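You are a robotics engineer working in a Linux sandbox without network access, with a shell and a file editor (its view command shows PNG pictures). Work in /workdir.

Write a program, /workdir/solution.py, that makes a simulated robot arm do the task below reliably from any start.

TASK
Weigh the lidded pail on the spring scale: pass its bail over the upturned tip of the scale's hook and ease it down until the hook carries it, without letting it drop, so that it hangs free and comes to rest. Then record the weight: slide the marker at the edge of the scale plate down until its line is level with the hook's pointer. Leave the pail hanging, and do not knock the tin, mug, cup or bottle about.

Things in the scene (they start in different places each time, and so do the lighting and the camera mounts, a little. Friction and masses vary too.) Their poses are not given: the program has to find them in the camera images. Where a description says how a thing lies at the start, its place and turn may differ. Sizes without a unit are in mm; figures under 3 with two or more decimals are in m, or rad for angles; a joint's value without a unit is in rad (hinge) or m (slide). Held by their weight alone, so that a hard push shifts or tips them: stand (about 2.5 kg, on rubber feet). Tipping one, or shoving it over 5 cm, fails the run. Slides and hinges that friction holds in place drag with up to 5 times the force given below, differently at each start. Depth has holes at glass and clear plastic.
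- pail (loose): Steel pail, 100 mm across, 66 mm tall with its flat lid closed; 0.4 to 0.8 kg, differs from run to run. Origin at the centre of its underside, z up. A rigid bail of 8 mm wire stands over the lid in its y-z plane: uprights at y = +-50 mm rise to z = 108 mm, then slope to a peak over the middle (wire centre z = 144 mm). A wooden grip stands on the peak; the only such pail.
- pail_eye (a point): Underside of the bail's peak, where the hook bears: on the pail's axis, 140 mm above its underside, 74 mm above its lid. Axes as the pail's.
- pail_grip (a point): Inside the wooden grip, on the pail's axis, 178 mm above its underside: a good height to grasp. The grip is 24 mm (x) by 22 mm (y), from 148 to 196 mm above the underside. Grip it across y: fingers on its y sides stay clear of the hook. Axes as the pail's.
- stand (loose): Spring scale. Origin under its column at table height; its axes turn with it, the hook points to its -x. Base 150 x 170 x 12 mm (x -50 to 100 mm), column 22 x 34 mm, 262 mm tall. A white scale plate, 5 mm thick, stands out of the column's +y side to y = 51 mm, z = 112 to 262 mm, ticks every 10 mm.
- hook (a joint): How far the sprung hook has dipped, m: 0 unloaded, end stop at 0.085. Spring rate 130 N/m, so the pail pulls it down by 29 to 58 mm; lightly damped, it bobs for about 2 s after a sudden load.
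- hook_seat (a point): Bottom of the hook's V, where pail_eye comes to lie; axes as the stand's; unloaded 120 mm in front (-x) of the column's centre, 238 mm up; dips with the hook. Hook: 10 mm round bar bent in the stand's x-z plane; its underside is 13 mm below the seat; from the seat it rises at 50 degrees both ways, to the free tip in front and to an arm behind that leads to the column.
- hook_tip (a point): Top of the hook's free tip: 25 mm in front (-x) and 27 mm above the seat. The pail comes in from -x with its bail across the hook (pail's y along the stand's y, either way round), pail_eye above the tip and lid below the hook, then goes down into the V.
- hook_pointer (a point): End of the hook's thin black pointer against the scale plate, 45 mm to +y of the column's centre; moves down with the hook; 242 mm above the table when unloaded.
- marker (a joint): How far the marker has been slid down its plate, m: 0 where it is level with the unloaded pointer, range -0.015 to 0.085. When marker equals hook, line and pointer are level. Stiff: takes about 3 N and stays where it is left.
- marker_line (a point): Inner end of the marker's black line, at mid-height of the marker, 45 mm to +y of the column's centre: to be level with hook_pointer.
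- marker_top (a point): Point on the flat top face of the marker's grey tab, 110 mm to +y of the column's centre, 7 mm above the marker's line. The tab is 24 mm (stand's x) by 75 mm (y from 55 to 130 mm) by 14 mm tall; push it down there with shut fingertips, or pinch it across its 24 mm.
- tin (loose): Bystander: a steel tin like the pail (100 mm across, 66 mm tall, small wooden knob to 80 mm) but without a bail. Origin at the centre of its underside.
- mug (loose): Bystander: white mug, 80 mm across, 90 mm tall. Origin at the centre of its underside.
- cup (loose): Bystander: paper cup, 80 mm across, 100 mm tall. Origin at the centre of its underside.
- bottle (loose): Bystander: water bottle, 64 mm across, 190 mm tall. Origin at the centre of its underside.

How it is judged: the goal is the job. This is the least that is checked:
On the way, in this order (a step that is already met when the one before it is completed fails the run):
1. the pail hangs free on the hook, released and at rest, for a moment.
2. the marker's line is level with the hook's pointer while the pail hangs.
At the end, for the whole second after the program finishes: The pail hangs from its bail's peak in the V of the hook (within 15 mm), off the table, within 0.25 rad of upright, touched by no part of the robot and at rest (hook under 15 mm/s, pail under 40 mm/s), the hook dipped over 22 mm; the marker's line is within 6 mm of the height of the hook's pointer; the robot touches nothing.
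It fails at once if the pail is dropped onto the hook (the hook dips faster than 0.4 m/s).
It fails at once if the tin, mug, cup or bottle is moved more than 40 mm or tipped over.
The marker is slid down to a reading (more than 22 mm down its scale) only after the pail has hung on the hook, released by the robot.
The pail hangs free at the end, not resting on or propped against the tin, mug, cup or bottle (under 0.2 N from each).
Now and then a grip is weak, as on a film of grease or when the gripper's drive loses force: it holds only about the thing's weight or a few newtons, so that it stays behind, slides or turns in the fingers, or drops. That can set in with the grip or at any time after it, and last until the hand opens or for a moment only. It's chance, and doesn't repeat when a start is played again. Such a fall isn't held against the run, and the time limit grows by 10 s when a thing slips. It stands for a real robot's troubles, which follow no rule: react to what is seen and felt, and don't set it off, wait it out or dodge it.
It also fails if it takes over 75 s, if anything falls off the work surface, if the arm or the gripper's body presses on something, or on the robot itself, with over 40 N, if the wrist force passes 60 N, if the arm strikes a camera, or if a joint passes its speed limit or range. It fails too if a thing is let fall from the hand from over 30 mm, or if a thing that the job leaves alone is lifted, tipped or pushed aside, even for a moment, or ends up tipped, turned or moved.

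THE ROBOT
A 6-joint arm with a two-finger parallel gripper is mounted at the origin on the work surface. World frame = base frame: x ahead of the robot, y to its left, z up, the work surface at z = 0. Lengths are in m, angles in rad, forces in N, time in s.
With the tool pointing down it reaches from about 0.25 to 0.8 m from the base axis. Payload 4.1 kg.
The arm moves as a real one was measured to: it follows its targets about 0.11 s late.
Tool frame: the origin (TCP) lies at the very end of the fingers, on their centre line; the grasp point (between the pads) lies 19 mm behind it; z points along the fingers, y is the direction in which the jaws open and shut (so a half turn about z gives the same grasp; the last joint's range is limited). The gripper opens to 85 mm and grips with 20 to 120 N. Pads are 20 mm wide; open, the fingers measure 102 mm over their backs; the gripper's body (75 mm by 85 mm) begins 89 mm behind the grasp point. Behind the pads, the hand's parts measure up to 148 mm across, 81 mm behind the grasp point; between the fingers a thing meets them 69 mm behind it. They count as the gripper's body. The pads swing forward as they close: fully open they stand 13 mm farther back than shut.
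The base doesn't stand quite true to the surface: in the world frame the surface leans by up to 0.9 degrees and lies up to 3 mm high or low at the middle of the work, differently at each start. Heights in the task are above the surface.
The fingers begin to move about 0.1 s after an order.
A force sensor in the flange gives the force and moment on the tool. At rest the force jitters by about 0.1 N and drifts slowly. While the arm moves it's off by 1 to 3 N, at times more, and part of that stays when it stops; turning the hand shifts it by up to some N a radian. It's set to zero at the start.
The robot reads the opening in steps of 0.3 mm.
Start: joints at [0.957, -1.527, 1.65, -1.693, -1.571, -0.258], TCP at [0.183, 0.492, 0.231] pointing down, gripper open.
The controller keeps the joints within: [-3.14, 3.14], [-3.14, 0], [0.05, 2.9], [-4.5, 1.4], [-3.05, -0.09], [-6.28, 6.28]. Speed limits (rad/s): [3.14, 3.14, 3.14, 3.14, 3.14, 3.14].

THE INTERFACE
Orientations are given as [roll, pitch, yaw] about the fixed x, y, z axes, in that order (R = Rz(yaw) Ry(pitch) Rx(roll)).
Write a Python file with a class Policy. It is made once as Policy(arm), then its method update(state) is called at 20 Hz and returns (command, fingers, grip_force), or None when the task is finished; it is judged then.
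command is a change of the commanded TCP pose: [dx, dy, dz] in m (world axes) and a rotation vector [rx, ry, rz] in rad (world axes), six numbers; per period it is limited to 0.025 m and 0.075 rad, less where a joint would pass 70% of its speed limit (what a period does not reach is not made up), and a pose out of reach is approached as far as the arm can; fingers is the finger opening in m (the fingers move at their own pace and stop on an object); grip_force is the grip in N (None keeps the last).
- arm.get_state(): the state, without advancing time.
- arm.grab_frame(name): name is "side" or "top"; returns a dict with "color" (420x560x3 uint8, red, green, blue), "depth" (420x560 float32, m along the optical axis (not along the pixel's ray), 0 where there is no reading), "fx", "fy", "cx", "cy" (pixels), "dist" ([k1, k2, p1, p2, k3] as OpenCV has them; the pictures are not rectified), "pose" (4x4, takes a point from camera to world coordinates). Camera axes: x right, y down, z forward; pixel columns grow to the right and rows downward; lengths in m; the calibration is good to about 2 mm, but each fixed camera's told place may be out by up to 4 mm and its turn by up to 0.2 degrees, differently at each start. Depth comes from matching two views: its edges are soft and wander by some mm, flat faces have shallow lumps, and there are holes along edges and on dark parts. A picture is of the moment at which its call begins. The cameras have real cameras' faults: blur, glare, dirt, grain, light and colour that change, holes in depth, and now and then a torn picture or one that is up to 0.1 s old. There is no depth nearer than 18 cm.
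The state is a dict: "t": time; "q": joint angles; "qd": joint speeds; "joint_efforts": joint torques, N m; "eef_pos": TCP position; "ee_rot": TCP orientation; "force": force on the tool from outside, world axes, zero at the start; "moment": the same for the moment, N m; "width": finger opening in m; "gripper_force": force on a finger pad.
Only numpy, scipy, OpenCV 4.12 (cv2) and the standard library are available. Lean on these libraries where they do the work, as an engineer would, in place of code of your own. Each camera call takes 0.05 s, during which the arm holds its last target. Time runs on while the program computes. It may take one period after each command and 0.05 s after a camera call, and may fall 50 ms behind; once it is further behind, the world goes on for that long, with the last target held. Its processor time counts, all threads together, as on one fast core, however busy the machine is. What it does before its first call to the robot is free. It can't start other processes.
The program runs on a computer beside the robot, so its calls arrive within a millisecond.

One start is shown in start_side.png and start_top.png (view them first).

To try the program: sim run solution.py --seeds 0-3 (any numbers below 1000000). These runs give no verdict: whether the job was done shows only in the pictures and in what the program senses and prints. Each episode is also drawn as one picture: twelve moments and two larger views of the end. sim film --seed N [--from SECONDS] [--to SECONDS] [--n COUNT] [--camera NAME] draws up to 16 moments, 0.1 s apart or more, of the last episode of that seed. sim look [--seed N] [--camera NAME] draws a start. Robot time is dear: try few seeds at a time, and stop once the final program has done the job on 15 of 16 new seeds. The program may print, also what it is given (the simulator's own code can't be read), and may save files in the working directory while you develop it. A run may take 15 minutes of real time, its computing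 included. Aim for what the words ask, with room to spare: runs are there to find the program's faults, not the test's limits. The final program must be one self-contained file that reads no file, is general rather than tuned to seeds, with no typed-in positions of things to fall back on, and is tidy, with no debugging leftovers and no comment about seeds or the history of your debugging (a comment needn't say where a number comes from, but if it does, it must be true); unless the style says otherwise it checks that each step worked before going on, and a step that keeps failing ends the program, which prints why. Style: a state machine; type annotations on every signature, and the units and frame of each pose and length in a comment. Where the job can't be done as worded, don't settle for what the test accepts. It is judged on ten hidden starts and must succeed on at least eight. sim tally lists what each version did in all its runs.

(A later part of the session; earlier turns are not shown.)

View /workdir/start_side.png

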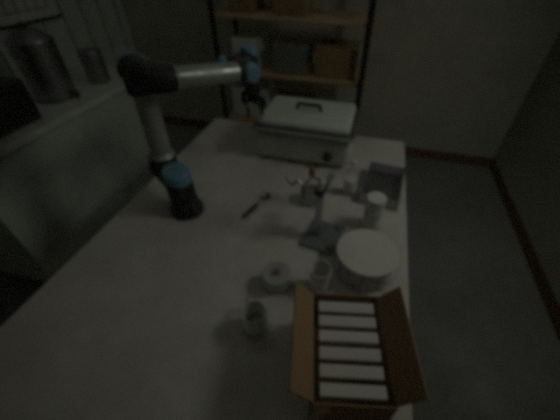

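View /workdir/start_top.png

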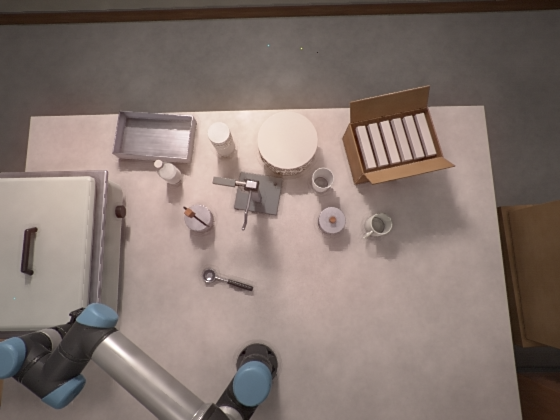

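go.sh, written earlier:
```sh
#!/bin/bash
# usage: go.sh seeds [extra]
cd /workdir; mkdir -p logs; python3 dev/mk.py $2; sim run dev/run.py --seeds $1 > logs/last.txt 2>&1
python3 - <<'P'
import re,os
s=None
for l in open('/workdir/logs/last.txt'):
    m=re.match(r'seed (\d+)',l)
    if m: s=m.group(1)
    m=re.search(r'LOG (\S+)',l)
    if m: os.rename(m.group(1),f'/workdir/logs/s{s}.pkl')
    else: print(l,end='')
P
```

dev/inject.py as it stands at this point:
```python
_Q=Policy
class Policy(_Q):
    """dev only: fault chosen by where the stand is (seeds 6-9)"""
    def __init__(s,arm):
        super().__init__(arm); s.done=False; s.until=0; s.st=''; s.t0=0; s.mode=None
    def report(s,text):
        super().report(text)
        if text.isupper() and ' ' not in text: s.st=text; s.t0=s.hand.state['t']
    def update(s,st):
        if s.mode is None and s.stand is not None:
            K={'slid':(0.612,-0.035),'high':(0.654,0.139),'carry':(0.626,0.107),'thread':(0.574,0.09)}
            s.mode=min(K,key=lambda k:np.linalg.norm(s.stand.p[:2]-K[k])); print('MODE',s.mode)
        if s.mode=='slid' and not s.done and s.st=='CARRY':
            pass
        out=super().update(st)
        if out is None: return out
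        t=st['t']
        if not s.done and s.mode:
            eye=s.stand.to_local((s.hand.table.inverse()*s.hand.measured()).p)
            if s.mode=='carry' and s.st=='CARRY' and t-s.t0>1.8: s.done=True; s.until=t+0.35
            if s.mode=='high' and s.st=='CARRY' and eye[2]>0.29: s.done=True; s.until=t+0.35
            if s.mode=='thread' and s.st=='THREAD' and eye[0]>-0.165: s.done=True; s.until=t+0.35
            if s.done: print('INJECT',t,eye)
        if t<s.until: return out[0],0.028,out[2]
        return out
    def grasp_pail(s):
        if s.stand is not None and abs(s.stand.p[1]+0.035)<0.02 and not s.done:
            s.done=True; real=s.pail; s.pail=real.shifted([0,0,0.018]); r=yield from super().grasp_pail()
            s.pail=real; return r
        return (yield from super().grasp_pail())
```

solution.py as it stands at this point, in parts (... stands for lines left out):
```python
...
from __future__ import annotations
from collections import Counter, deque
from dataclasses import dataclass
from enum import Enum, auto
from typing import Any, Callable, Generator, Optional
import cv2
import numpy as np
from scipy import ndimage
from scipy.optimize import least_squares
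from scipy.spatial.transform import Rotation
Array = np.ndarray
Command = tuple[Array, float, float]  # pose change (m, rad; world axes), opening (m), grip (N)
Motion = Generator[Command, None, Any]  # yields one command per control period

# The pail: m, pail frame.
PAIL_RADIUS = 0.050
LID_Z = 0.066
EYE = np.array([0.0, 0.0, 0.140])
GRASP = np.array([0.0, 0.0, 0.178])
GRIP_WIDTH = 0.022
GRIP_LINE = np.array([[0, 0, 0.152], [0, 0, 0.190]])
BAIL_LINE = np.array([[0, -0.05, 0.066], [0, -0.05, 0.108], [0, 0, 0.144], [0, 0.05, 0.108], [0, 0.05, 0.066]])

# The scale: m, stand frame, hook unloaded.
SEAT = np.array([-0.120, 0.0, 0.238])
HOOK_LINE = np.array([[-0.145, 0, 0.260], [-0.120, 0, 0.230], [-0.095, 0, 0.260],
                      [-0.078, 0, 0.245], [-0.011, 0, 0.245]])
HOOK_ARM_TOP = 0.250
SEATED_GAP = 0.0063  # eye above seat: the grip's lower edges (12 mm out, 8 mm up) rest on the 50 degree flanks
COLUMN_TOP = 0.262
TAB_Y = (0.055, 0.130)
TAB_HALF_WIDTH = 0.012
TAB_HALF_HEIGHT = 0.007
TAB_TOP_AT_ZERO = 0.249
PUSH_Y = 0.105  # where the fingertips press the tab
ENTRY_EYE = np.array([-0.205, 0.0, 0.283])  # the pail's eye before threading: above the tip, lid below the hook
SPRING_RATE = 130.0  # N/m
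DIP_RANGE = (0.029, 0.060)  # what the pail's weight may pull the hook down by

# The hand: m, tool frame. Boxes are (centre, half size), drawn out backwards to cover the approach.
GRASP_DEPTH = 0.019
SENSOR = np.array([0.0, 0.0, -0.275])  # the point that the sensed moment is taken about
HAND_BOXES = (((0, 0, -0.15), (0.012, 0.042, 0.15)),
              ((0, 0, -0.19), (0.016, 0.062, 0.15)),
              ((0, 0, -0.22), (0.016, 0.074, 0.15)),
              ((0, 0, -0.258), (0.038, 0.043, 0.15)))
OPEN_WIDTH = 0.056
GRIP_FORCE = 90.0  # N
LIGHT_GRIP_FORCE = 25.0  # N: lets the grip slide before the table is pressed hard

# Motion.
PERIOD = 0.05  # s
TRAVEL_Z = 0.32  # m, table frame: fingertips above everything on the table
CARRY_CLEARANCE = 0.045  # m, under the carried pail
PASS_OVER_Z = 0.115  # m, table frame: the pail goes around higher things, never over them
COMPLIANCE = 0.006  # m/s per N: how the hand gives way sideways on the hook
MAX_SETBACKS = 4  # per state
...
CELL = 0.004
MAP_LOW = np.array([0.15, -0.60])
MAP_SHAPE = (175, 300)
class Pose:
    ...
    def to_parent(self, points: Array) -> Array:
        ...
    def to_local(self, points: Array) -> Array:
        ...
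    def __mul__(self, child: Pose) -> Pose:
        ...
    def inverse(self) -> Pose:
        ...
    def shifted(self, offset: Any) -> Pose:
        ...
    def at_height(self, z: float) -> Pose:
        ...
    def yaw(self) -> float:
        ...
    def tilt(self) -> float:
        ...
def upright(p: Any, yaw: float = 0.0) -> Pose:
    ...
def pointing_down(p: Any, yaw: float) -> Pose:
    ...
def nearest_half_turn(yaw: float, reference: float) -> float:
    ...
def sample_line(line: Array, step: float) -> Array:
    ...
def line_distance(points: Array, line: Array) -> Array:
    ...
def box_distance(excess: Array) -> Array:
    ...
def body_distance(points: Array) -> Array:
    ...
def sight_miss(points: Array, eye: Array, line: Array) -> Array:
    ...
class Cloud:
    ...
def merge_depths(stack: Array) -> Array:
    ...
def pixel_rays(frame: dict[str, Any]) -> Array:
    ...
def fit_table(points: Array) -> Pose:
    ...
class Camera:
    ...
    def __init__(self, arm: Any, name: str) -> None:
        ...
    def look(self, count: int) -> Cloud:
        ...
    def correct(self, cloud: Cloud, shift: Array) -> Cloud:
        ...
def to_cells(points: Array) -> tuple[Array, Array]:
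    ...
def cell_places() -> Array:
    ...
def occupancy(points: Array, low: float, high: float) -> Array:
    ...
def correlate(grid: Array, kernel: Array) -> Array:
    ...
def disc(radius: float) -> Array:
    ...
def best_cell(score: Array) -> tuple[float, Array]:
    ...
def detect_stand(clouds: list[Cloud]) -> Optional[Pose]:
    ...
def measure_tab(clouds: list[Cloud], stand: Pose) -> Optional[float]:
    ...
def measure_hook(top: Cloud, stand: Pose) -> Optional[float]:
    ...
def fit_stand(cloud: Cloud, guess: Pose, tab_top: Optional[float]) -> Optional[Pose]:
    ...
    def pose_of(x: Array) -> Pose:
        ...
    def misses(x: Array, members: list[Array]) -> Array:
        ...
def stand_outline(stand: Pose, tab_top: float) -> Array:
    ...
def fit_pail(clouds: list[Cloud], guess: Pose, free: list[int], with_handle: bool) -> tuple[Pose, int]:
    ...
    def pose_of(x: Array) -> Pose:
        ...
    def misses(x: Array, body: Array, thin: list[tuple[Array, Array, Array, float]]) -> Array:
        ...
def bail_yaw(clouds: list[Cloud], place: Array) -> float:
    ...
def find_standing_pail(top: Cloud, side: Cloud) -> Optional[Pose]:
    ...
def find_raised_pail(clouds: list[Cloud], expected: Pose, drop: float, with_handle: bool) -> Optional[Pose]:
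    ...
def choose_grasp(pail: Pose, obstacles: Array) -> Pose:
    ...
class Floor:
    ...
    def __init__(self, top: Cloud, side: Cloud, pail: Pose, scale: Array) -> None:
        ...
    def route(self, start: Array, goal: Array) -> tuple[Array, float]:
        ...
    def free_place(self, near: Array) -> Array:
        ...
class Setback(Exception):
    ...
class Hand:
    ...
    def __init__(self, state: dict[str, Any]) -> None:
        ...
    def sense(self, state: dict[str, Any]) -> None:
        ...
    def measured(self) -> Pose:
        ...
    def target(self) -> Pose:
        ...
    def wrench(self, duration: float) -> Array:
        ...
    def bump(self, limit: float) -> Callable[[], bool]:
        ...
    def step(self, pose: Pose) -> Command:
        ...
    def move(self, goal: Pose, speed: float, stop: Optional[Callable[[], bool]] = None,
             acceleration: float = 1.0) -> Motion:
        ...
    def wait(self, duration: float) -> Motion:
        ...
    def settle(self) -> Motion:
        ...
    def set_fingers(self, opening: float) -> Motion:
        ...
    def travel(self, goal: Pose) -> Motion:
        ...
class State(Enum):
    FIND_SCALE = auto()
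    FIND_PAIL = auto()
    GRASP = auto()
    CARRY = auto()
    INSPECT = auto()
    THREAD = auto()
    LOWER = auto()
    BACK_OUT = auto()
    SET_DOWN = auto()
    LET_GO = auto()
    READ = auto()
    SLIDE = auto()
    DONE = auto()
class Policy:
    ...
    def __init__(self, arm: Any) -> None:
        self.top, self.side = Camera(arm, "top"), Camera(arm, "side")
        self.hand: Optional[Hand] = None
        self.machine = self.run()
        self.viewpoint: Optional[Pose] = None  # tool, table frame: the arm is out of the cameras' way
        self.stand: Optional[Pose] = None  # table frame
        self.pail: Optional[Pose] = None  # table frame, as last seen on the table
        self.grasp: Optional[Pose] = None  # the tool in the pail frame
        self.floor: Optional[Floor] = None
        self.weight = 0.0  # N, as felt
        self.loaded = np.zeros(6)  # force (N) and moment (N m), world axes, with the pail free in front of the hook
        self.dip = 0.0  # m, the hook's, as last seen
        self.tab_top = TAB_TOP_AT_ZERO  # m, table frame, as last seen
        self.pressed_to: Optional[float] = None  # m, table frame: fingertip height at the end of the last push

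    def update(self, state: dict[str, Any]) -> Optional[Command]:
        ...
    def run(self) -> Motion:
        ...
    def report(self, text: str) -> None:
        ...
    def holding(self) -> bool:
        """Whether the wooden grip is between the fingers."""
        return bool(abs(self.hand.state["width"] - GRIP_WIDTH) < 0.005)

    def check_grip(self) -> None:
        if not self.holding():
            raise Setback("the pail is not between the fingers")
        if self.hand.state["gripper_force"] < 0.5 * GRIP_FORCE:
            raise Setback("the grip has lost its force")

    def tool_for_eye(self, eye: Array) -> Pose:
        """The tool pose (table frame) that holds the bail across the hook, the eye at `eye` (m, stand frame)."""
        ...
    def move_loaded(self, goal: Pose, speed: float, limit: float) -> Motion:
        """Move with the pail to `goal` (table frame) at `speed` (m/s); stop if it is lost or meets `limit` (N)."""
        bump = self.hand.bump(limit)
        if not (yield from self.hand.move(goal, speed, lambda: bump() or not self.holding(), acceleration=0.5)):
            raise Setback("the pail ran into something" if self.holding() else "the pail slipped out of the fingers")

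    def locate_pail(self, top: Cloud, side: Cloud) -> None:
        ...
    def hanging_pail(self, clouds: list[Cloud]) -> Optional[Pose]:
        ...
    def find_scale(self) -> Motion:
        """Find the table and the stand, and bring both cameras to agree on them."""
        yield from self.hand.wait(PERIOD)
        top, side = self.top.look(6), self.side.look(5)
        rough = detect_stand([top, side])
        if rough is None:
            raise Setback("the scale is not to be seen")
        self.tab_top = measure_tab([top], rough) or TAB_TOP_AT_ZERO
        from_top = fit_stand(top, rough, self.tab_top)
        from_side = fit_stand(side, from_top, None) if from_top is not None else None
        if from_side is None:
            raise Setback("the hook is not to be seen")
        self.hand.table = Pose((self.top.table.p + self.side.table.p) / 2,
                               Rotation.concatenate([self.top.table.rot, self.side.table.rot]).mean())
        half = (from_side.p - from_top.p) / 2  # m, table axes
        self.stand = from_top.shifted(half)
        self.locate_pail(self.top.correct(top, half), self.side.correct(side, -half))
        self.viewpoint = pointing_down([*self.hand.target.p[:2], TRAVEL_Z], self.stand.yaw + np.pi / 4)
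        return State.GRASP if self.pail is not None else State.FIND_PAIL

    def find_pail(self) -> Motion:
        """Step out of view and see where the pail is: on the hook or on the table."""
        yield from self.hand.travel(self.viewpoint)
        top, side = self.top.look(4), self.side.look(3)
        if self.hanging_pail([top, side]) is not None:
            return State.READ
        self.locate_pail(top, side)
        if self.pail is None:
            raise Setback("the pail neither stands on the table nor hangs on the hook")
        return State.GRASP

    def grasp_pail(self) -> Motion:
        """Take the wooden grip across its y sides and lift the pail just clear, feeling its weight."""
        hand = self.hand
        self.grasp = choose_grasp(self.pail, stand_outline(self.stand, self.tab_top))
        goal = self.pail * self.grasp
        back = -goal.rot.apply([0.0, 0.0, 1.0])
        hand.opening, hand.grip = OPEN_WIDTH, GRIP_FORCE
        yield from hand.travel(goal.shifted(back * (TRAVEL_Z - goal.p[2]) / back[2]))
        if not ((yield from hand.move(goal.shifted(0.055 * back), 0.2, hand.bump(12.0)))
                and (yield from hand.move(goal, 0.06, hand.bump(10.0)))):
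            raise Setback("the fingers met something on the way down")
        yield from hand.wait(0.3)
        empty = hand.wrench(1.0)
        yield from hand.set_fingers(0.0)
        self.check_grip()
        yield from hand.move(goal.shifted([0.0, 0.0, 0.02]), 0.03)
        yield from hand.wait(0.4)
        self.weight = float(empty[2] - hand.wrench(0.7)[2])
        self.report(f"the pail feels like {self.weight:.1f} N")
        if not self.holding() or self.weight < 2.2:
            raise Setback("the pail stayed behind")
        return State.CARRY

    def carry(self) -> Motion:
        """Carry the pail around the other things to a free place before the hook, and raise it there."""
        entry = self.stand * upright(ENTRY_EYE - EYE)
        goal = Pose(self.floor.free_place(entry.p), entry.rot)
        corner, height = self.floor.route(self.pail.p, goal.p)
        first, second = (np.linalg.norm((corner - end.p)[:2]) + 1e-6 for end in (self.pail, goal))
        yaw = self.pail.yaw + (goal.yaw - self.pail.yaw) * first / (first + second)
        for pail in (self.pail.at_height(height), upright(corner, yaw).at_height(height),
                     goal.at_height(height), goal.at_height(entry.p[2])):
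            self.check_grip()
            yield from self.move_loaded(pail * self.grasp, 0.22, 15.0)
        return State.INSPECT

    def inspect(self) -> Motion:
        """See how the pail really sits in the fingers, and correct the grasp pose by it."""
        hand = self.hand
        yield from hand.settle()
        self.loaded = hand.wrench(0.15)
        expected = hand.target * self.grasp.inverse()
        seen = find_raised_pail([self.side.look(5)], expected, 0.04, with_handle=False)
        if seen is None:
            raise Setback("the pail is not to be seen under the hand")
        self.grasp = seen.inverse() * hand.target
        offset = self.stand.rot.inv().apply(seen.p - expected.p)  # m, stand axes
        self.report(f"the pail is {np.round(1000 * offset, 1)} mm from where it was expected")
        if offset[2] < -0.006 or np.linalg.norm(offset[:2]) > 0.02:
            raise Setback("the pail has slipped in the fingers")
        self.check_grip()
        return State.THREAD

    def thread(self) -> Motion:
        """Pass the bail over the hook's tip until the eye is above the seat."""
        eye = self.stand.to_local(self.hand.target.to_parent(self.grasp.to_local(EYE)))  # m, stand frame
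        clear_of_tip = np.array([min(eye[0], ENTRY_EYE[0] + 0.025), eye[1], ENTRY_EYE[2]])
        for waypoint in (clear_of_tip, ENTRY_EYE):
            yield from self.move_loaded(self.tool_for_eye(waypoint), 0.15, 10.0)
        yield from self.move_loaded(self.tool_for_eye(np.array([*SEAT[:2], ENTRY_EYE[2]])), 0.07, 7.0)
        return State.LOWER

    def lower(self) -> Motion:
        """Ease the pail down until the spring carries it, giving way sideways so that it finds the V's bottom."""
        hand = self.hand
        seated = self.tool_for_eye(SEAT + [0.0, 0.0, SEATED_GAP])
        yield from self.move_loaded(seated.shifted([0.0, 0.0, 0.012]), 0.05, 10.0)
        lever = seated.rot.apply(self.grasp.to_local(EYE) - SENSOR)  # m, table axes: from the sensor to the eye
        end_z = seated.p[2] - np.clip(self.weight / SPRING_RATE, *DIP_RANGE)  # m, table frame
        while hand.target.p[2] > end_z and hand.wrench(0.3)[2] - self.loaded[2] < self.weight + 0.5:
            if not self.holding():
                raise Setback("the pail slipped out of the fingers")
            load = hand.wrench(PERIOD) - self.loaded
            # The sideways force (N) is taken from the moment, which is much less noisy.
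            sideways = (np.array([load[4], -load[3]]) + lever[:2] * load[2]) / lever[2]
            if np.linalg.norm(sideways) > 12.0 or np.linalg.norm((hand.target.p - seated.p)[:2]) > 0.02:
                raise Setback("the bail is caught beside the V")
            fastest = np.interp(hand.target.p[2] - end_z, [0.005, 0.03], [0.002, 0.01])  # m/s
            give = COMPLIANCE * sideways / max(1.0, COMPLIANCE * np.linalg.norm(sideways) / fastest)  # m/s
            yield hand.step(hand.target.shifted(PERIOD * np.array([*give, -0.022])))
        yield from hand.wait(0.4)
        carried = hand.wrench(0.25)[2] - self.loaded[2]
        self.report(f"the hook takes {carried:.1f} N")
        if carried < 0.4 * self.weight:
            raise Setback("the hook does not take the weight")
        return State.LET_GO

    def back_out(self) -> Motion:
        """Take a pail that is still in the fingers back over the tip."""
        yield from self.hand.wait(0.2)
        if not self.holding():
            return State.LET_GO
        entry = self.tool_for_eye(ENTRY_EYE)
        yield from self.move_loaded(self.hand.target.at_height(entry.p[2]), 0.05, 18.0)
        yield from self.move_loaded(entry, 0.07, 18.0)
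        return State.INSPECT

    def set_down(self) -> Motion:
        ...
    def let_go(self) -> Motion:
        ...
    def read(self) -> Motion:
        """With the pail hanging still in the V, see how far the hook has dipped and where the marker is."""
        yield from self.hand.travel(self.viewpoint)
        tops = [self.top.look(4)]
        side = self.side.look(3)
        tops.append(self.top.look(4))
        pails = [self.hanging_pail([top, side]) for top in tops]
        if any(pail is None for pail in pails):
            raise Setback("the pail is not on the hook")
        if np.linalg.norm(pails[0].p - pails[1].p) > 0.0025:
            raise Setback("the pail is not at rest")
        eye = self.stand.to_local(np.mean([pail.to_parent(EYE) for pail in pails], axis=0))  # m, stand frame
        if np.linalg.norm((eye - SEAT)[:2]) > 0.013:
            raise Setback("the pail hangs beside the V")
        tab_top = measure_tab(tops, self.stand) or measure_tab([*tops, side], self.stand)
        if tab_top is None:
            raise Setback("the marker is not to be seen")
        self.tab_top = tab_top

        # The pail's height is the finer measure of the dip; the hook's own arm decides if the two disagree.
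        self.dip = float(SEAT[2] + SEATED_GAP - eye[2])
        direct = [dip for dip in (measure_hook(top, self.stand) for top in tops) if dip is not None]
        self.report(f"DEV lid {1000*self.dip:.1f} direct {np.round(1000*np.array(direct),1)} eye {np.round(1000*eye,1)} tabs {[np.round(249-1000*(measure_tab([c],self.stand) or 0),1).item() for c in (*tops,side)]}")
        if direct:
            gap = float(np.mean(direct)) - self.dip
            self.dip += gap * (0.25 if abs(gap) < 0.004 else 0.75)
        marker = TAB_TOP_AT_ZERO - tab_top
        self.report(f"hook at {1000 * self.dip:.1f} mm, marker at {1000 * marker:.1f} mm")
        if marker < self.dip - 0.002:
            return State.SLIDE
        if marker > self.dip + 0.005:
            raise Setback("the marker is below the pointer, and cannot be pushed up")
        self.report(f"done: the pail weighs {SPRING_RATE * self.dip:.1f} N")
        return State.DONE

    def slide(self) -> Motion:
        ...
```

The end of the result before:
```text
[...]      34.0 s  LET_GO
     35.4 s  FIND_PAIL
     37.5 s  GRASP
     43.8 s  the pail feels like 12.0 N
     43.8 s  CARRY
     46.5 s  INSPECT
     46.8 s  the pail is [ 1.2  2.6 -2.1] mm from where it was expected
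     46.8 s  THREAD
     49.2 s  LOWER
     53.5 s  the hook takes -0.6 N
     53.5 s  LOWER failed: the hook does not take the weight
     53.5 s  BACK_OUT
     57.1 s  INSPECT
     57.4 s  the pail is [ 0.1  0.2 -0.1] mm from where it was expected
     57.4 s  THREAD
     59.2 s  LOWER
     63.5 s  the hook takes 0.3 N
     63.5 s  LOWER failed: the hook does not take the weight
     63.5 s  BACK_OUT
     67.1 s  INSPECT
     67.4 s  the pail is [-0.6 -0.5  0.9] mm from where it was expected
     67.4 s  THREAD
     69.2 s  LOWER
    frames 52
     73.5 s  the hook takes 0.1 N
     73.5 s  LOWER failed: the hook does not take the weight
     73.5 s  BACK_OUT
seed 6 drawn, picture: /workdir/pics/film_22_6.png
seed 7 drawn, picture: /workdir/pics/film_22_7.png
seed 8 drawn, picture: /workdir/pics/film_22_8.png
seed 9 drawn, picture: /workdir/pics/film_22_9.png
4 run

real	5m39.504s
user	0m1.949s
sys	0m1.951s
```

```bash
cd /workdir; python3 dev/plot.py 6:4:17 9:13:47; python3 - <<'E'
import pickle,numpy as np
for s,a,b in ((6,5.3,6.3),(6,14,14.8),(8,9.8,10.5)):
    L=pickle.load(open(f'/workdir/logs/s{s}.pkl','rb'))['log']
    print([(round(l[1]['t'],2),round(l[1]['width']*1e3,1),round(l[1]['gripper_force'])) for l in L if a<l[1]['t']<b])
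E
sim film --seed 9 --from 14 --to 46 --n 16 --camera top
```

View /workdir/pics/v.png

View /workdir/pics/film_22_9.png

```text
static err mm [0.11329935 0.03376506 0.24111091] [0.32898027 0.03059673 0.62087295]
static err mm [0.20908723 0.17176219 0.33085165] [0.52603685 0.50449283 0.79156858]
[(5.34, 56.0, 0), (5.39, 56.0, 0), (5.44, 56.0, 0), (5.49, 56.0, 0), (5.54, 50.1, 0), (5.59, 42.7, 0), (5.64, 35.2, 0), (5.69, 27.5, 0), (5.74, 20.3, 24), (5.79, 15.9, 92), (5.84, 15.9, 92), (5.89, 15.9, 92), (5.94, 15.9, 92), (5.99, 15.9, 92), (6.04, 15.9, 92), (6.09, 21.8, 7), (6.14, 29.3, 0), (6.19, 36.8, 0), (6.24, 44.2, 0), (6.29, 51.7, 0)]
[(14.02, 50.1, 0), (14.07, 42.7, 0), (14.12, 35.2, 0), (14.17, 27.5, 0), (14.22, 20.6, 36), (14.27, 18.2, 90), (14.32, 18.2, 90), (14.37, 18.2, 90), (14.42, 18.2, 90), (14.47, 18.2, 90), (14.52, 18.2, 89), (14.57, 18.2, 89), (14.62, 18.2, 89), (14.67, 18.2, 89), (14.72, 18.2, 89), (14.77, 18.2, 89)]
[(9.83, 18.2, 89), (9.88, 18.2, 89), (9.93, 18.2, 89), (9.98, 18.2, 89), (10.03, 24.2, 0), (10.08, 27.8, 0), (10.13, 28.0, 0), (10.18, 28.0, 0), (10.23, 28.0, 0), (10.28, 28.0, 0), (10.33, 28.0, 0), (10.38, 22.1, 0), (10.43, 28.0, 0), (10.48, 35.5, 0)]
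picture: /workdir/pics/part_1_9.png
```

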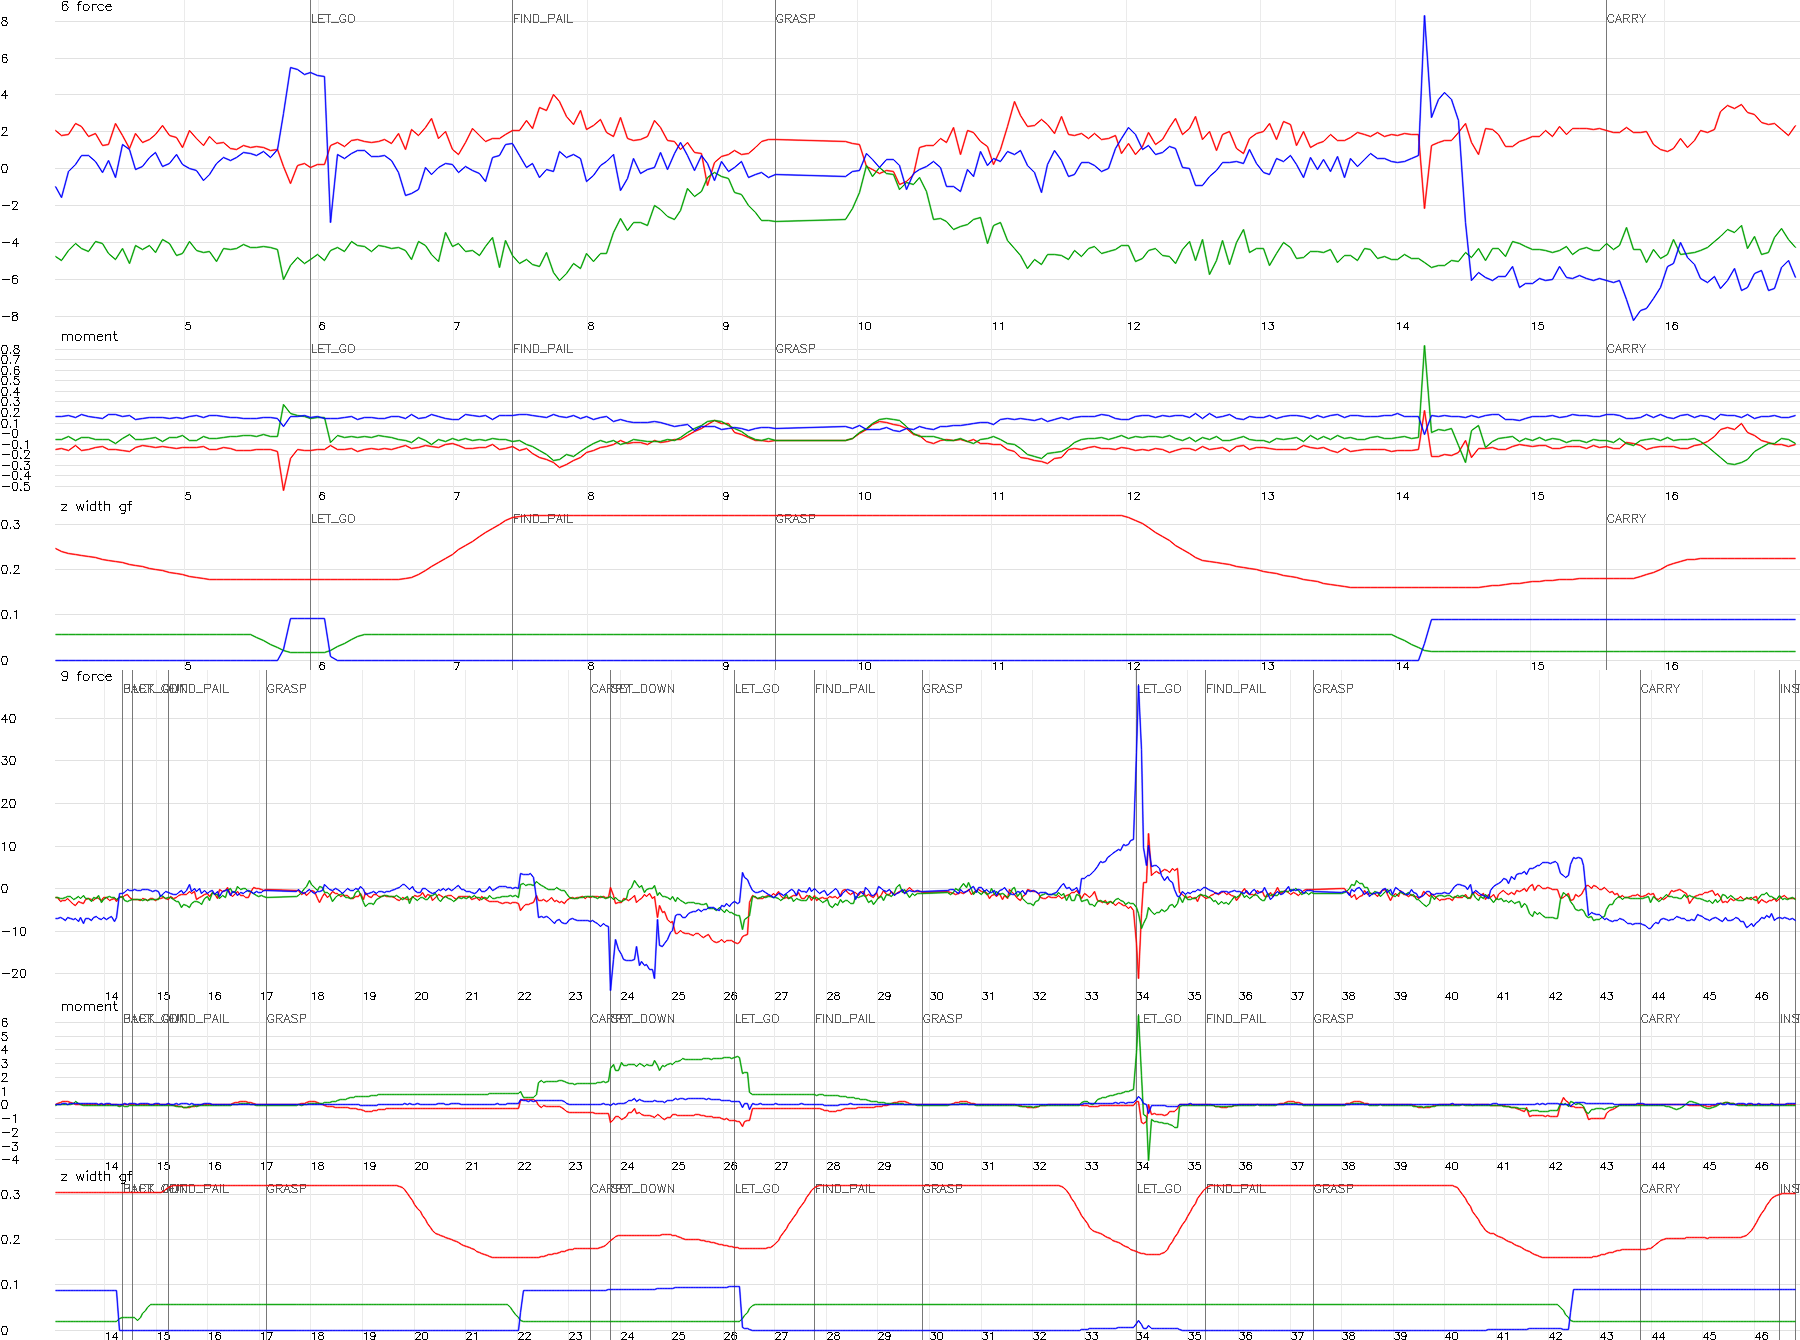

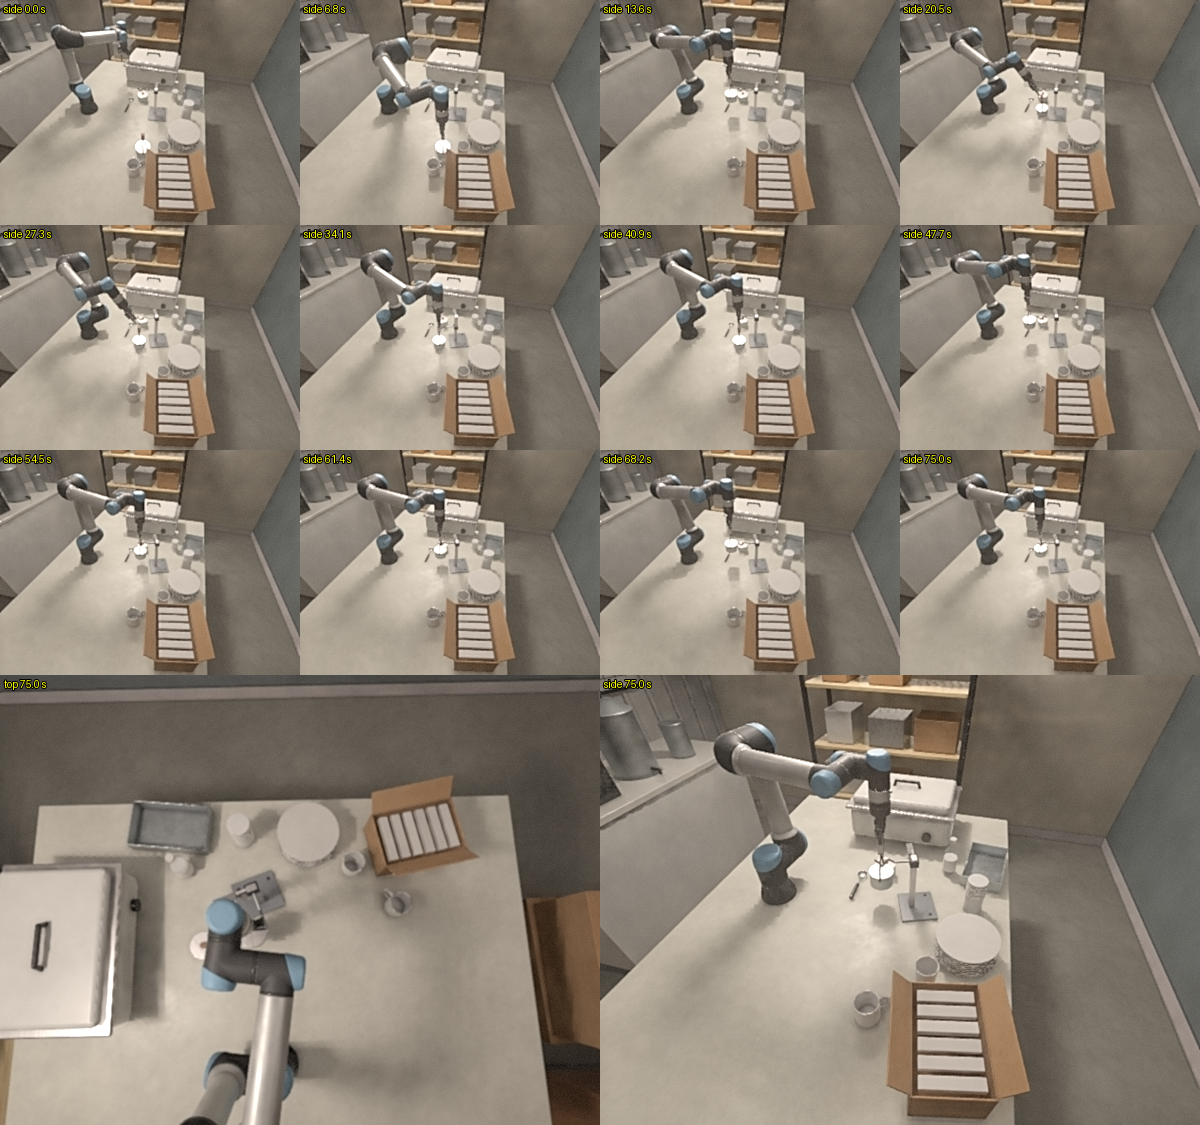

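```bash
cd /workdir; python3 - <<'E'
import pickle,numpy as np
for s in range(2,10):
    L=pickle.load(open(f'/workdir/logs/s{s}.pkl','rb'))['log']
    w=np.array([l[1]['width'] for l in L if l[0] in('CARRY','INSPECT','THREAD','LOWER') and l[1]['gripper_force']>60]); print(s,np.unique((w*1e3).round(1)))
s=open('solution.py').read()
def rep(a,b,n=1):
    global s
    assert s.count(a)==n,(a,s.count(a))
    s=s.replace(a,b)
rep("GRIP_WIDTH = 0.022\n","")
rep("OPEN_WIDTH = 0.056\n","OPEN_WIDTH = 0.056\nHELD_WIDTH = (0.008, 0.028)  # the opening on the 22 mm grip; it reads less the nearer the grip is to the fingertips\n")
rep("SPRING_RATE = 130.0","CLEAR_OF_TIP_X = -0.185  # in front of this the pail's handle and the hand pass the tip\nSPRING_RATE = 130.0")
rep("min(eye[0], ENTRY_EYE[0] + 0.025)","min(eye[0], CLEAR_OF_TIP_X)")
rep('''        return bool(abs(self.hand.state["width"] - GRIP_WIDTH) < 0.005)

    def check_grip(self) -> None:
''','''        return bool(HELD_WIDTH[0] < self.hand.state["width"] < HELD_WIDTH[1])

    def check_grip(self) -> None:
        """Raise a setback unless the fingers hold the pail as they took it."""
''')
rep('''            raise Setback("the grip has lost its force")
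''','''            raise Setback("the grip has lost its force")
        if self.hand.state["width"] < self.taken_width - 0.0013:
            raise Setback("the pail has slid towards the fingertips")
''')
rep("        self.weight = 0.0  # N, as felt\n","        self.taken_width = 0.0  # m, the opening when the fingers closed on the pail\n        self.weight = 0.0  # N, as felt\n        self.hung = False  # the pail has just been left on the hook\n")
rep('''        bump = self.hand.bump(limit)
        if not (yield from self.hand.move(goal, speed, lambda: bump() or not self.holding(), acceleration=0.5)):
            raise Setback("the pail ran into something" if self.holding() else "the pail slipped out of the fingers")
''','''        hand = self.hand
        start, bump = hand.target, hand.bump(limit)
        if (yield from hand.move(goal, speed, lambda: bump() or not self.holding(), acceleration=0.5)):
            return
        if not self.holding():
            raise Setback("the pail slipped out of the fingers")
        way_back = start.p - hand.target.p  # m, table axes
        retreat = 0.01 + 0.2 * speed  # m: more than the arm runs on after a contact
        yield from hand.move(hand.target.shifted(way_back * retreat / max(np.linalg.norm(way_back), retreat)), 0.1)
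        raise Setback("the pail ran into something")

    def locate_stand(self, top: Cloud, side: Cloud) -> Pose:
        """The pose (table frame) of the unloaded stand as the top camera has it; notes the marker's height."""
        rough = detect_stand([top, side])
        if rough is None:
            raise Setback("the scale is not to be seen")
        self.tab_top = measure_tab([top], rough) or self.tab_top
        stand = fit_stand(top, rough, self.tab_top)
        if stand is None:
            raise Setback("the hook or the marker is not to be seen from above")
        return stand
''')
rep('''        rough = detect_stand([top, side])
        if rough is None:
            raise Setback("the scale is not to be seen")
        self.tab_top = measure_tab([top], rough) or TAB_TOP_AT_ZERO
        from_top = fit_stand(top, rough, self.tab_top)
        from_side = fit_stand(side, from_top, None) if from_top is not None else None
        if from_side is None:
            raise Setback("the hook is not to be seen")
''','''        from_top = self.locate_stand(top, side)
        from_side = fit_stand(side, from_top, None)
        if from_side is None:
            raise Setback("the hook is not to be seen from the side")
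''')
rep('''        if self.hanging_pail([top, side]) is not None:
            return State.READ
        self.locate_pail(top, side)
''','''        hung, self.hung = self.hung, False
        if self.hanging_pail([top, side]) is not None:
            return State.READ
        if hung:
            raise Setback("the pail did not stay on the hook")
        self.stand = self.locate_stand(top, side)
        self.locate_pail(top, side)
''')
rep('''        if not ((yield from hand.move(goal.shifted(0.055 * back), 0.2, hand.bump(12.0)))
                and (yield from hand.move(goal, 0.06, hand.bump(10.0)))):
            raise Setback("the fingers met something on the way down")
''','''        bump = hand.bump(9.0)
        for pose, speed in ((goal.shifted(0.055 * back), 0.2), (goal, 0.06)):
            if not (yield from hand.move(pose, speed, bump)):
                raise Setback("the hand met something on the way down")
''')
rep('''        self.check_grip()
        yield from hand.move(goal.shifted([0.0, 0.0, 0.02]), 0.03)
        yield from hand.wait(0.4)
''','''        self.taken_width = hand.state["width"]
        self.check_grip()

        x, y, _ = self.stand.to_local(self.pail.p)  # m, stand frame
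        if CLEAR_OF_TIP_X < x < 0.0 and abs(y) < 0.075:  # fallen under the hook: draw it out while lifting
            self.pail = self.pail.shifted(self.stand.rot.apply([CLEAR_OF_TIP_X - x, 0.0, 0.0]))
            yield from hand.move(goal.shifted([0.0, 0.0, 0.004]), 0.03)
        yield from hand.move((self.pail * self.grasp).shifted([0.0, 0.0, 0.02]), 0.03)
        yield from hand.wait(0.4)
''')
rep('''        if seen is None:
            raise Setback("the pail is not to be seen under the hand")
        self.grasp = seen.inverse() * hand.target
        offset = self.stand.rot.inv().apply(seen.p - expected.p)  # m, stand axes
        self.report(f"the pail is {np.round(1000 * offset, 1)} mm from where it was expected")
        if offset[2] < -0.006 or np.linalg.norm(offset[:2]) > 0.02:
            raise Setback("the pail has slipped in the fingers")
        self.check_grip()
        return State.THREAD
''','''        if seen is None:
            self.report("the pail is not to be seen under the hand; going by touch")
        else:
            self.grasp = seen.inverse() * hand.target
            offset = self.stand.rot.inv().apply(seen.p - expected.p)  # m, stand axes
            self.report(f"the pail is {np.round(1000 * offset, 1)} mm from where it was expected")
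            if offset[2] < -0.007 or np.linalg.norm(offset[:2]) > 0.02:
                raise Setback("the pail has slipped in the fingers")
        yield from hand.wait(PERIOD)
        self.check_grip()
        return State.THREAD
''')
rep('''            yield from self.move_loaded(self.tool_for_eye(waypoint), 0.15, 10.0)
''','''            yield from self.move_loaded(self.tool_for_eye(waypoint), 0.15, 10.0)
            self.check_grip()
''')
rep('''            raise Setback("the hook does not take the weight")
''','''            raise Setback("the hook does not take the weight")
        self.hung = True
''')
rep('''        yield from self.move_loaded(entry, 0.07, 18.0)
        return State.INSPECT
''','''        yield from self.move_loaded(entry, 0.07, 18.0)
        return State.SET_DOWN
''')
rep('''        tops = [self.top.look(4)]
        side = self.side.look(3)
        tops.append(self.top.look(4))
        pails = [self.hanging_pail([top, side]) for top in tops]
''','''        tops, sides = zip(*[(self.top.look(4), self.side.look(2)) for _ in range(2)])
        pails = [self.hanging_pail([top, side]) for top, side in zip(tops, sides)]
''')
rep("measure_tab(tops, self.stand) or measure_tab([*tops, side], self.stand)","measure_tab(list(tops), self.stand) or measure_tab([*tops, *sides], self.stand)")
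rep("for c in (*tops,side)]}\")","for c in tops]} rest {1000*np.linalg.norm(pails[0].p - pails[1].p):.1f}\")")
rep("> 0.0025:\n            raise Setback(\"the pail is not at rest\")","> 0.003:\n            raise Setback(\"the pail is not at rest\")")
open('solution.py','w').write(s)
E
sed -i "s/if s.mode=='high' and s.st=='CARRY' and eye\[2\]>0.29/if s.mode=='high' and s.st=='THREAD' and eye[0]>-0.145/; s/if s.mode=='carry' and s.st=='CARRY' and t-s.t0>1.8/if s.mode=='carry' and s.st=='THREAD' and eye[0]>-0.159/" dev/inject.py
time dev/go.sh 6-9 dev/inject.py
```

```text
2 [18.2]
3 [18.5]
4 [18.]
5 [18.2]
6 [18.2]
7 [18.2 18.5]
8 [18.2]
9 [18.5 18.8]
seed 6: ran (67.08 s, 0.72 s of it while the program computed)
  peaks (forces smoothed over 0.04 s; joint_speed as a share of its limit): {'wrist_N': 11.52, 'joint_speed': 0.47}
  printed:
      0.0 s  FIND_SCALE
      0.1 s  GRASP
    MODE slid
      7.1 s  the pail feels like 6.8 N
      7.1 s  CARRY
     10.6 s  INSPECT
     10.9 s  the pail is [  0.9   1.6 -20.1] mm from where it was expected
     10.9 s  INSPECT failed: the pail has slipped in the fingers
     10.9 s  SET_DOWN
     14.3 s  LET_GO
     15.8 s  FIND_PAIL
     17.9 s  GRASP
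     24.2 s  the pail feels like 2.5 N
     24.2 s  CARRY
     24.2 s  CARRY failed: the pail has slid towards the fingertips
     24.2 s  SET_DOWN
     25.2 s  LET_GO
     26.7 s  FIND_PAIL
     28.8 s  GRASP
     35.1 s  the pail feels like 6.9 N
     35.1 s  CARRY
     37.0 s  INSPECT
     37.3 s  the pail is [0.5 2.1 0.3] mm from where it was expected
     37.6 s  THREAD
     39.6 s  LOWER
     43.5 s  the hook takes 8.0 N
     43.5 s  LET_GO
     44.8 s  FIND_PAIL
     46.9 s  READ
     47.6 s  DEV lid 48.0 direct [47.4 48.1] eye [-118.9    0.2  196.3] tabs [-11.9, -11.0] rest 0.9
     47.6 s  hook at 47.9 mm, marker at -11.4 mm
     47.6 s  SLIDE
     54.1 s  READ
     57.0 s  DEV lid 47.9 direct [46.4 48. ] eye [-119.1    0.   196.4] tabs [37.2, 36.1] rest 0.4
     57.0 s  hook at 47.8 mm, marker at 36.6 mm
     57.0 s  SLIDE
     62.0 s  READ
     65.0 s  DEV lid 48.1 direct [48.7 48.2] eye [-118.7   -0.7  196.2] tabs [48.2, 47.2] rest 0.7
     65.0 s  hook at 48.2 mm, marker at 47.5 mm
     65.0 s  done: the pail weighs 6.3 N
    frames 78
seed 7: ran (33.86 s, 0.56 s of it while the program computed)
  peaks (forces smoothed over 0.04 s; joint_speed as a share of its limit): {'wrist_N': 8.51, 'joint_speed': 0.45}
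  printed:
      0.0 s  FIND_SCALE
      0.1 s  GRASP
    MODE high
      7.1 s  the pail feels like 6.0 N
      7.1 s  CARRY
      9.4 s  INSPECT
      9.7 s  the pail is [ 0.   0.7 -1.5] mm from where it was expected
     10.0 s  THREAD
    INJECT 11.6583 [-0.1443729  -0.00067881  0.30299888]
     11.9 s  THREAD failed: the pail slipped out of the fingers
     11.9 s  BACK_OUT
     12.1 s  LET_GO
     12.9 s  FIND_PAIL
     14.8 s  READ
     15.5 s  DEV lid 44.1 direct [45.1 45.2] eye [-118.4    0.8  200.2] tabs [-2.6, -1.7] rest 1.3
     15.5 s  hook at 44.4 mm, marker at -2.1 mm
     15.5 s  SLIDE
     21.5 s  READ
     24.2 s  DEV lid 44.1 direct [46.1 47.5] eye [-118.9    0.5  200.2] tabs [36.5, 35.3] rest 0.6
     24.2 s  hook at 44.7 mm, marker at 35.9 mm
     24.2 s  SLIDE
     29.0 s  READ
     31.8 s  DEV lid 44.2 direct [45.6 45.8] eye [-1.190e+02 -1.000e-01  2.001e+02] tabs [43.8, 43.8] rest 1.3
     31.8 s  hook at 44.6 mm, marker at 43.8 mm
     31.8 s  done: the pail weighs 5.8 N
    frames 59
seed 8: ran (68.83 s, 0.82 s of it while the program computed)
  peaks (forces smoothed over 0.04 s; joint_speed as a share of its limit): {'wrist_N': 9.64, 'joint_speed': 0.48}
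  printed:
      0.0 s  FIND_SCALE
      0.1 s  GRASP
    MODE carry
      8.2 s  the pail feels like 1.9 N
      8.2 s  GRASP failed: the pail stayed behind
      8.2 s  LET_GO
      9.7 s  FIND_PAIL
     12.6 s  GRASP
     19.7 s  the pail feels like 5.8 N
     19.7 s  CARRY
     23.9 s  INSPECT
     24.2 s  the pail is [-1.8  2.3 -1.6] mm from where it was expected
     24.5 s  THREAD
    INJECT 26.1167 [-0.15616362 -0.00230208  0.30320793]
     26.4 s  THREAD failed: the pail slipped out of the fingers
     26.4 s  BACK_OUT
     26.6 s  LET_GO
     27.3 s  FIND_PAIL
     29.2 s  GRASP
     37.5 s  the pail feels like 5.9 N
     37.5 s  CARRY
     40.4 s  INSPECT
     40.7 s  the pail is [ 1.6  0.9 -1.4] mm from where it was expected
     41.0 s  THREAD
     43.1 s  LOWER
     46.7 s  the hook takes 6.2 N
     46.7 s  LET_GO
     48.1 s  FIND_PAIL
     50.0 s  READ
     50.6 s  DEV lid 42.0 direct [40.2 41.6] eye [-115.9   -2.9  202.3] tabs [-10.0, -10.6] rest 0.4
     50.6 s  hook at 41.8 mm, marker at -10.2 mm
     50.6 s  SLIDE
     56.7 s  READ
     59.3 s  DEV lid 42.5 direct [39.6 41. ] eye [-115.6   -3.6  201.8] tabs [31.6, 31.1] rest 0.7
     59.3 s  hook at 41.9 mm, marker at 31.3 mm
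     59.3 s  SLIDE
     64.1 s  READ
     66.8 s  DEV lid 42.2 direct [39.9 41.5] eye [-116.1   -2.7  202.1] tabs [42.1, 42.0] rest 0.8
     66.8 s  hook at 41.9 mm, marker at 42.0 mm
     66.8 s  done: the pail weighs 5.4 N
    frames 78
seed 9: ran (56.68 s, 0.58 s of it while the program computed)
  peaks (forces smoothed over 0.04 s; joint_speed as a share of its limit): {'wrist_N': 7.77, 'joint_speed': 0.56}
  printed:
      0.0 s  FIND_SCALE
      0.1 s  GRASP
    MODE thread
      8.0 s  the pail feels like 7.0 N
      8.0 s  CARRY
     11.9 s  INSPECT
     12.2 s  the pail is [ 3.8  3.2 -2.2] mm from where it was expected
     12.5 s  THREAD
    INJECT 14.225 [-0.16176741 -0.00310704  0.3037196 ]
     14.5 s  THREAD failed: the pail slipped out of the fingers
     14.5 s  BACK_OUT
     14.7 s  LET_GO
     15.5 s  FIND_PAIL
     17.4 s  GRASP
     25.8 s  the pail feels like 6.8 N
     25.8 s  CARRY
     28.4 s  INSPECT
     28.7 s  the pail is [ 1.1  2.2 -1.1] mm from where it was expected
     29.0 s  THREAD
     31.1 s  LOWER
     35.1 s  the hook takes 6.4 N
     35.1 s  LET_GO
     36.5 s  FIND_PAIL
     38.4 s  READ
     39.0 s  DEV lid 51.4 direct [49.8 51. ] eye [-120.3   -0.6  192.9] tabs [7.6, 7.3] rest 0.8
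     39.0 s  hook at 51.1 mm, marker at 7.5 mm
     39.0 s  SLIDE
     44.7 s  READ
     47.4 s  DEV lid 51.3 direct [50.1 52.2] eye [-120.4   -0.3  193. ] tabs [44.0, 43.6] rest 2.0
     47.4 s  hook at 51.3 mm, marker at 43.7 mm
     47.4 s  SLIDE
     52.0 s  READ
     54.7 s  DEV lid 51.2 direct [51.4 51.8] eye [-120.1   -0.8  193.1] tabs [49.7, 50.8] rest 1.2
     54.7 s  hook at 51.3 mm, marker at 50.3 mm
     54.7 s  done: the pail weighs 6.7 N
    frames 71
seed 6 drawn, picture: /workdir/pics/film_26_6.png
seed 7 drawn, picture: /workdir/pics/film_26_7.png
seed 8 drawn, picture: /workdir/pics/film_26_8.png
seed 9 drawn, picture: /workdir/pics/film_26_9.png
4 run

real	6m20.067s
user	0m2.362s
sys	0m1.863s
```

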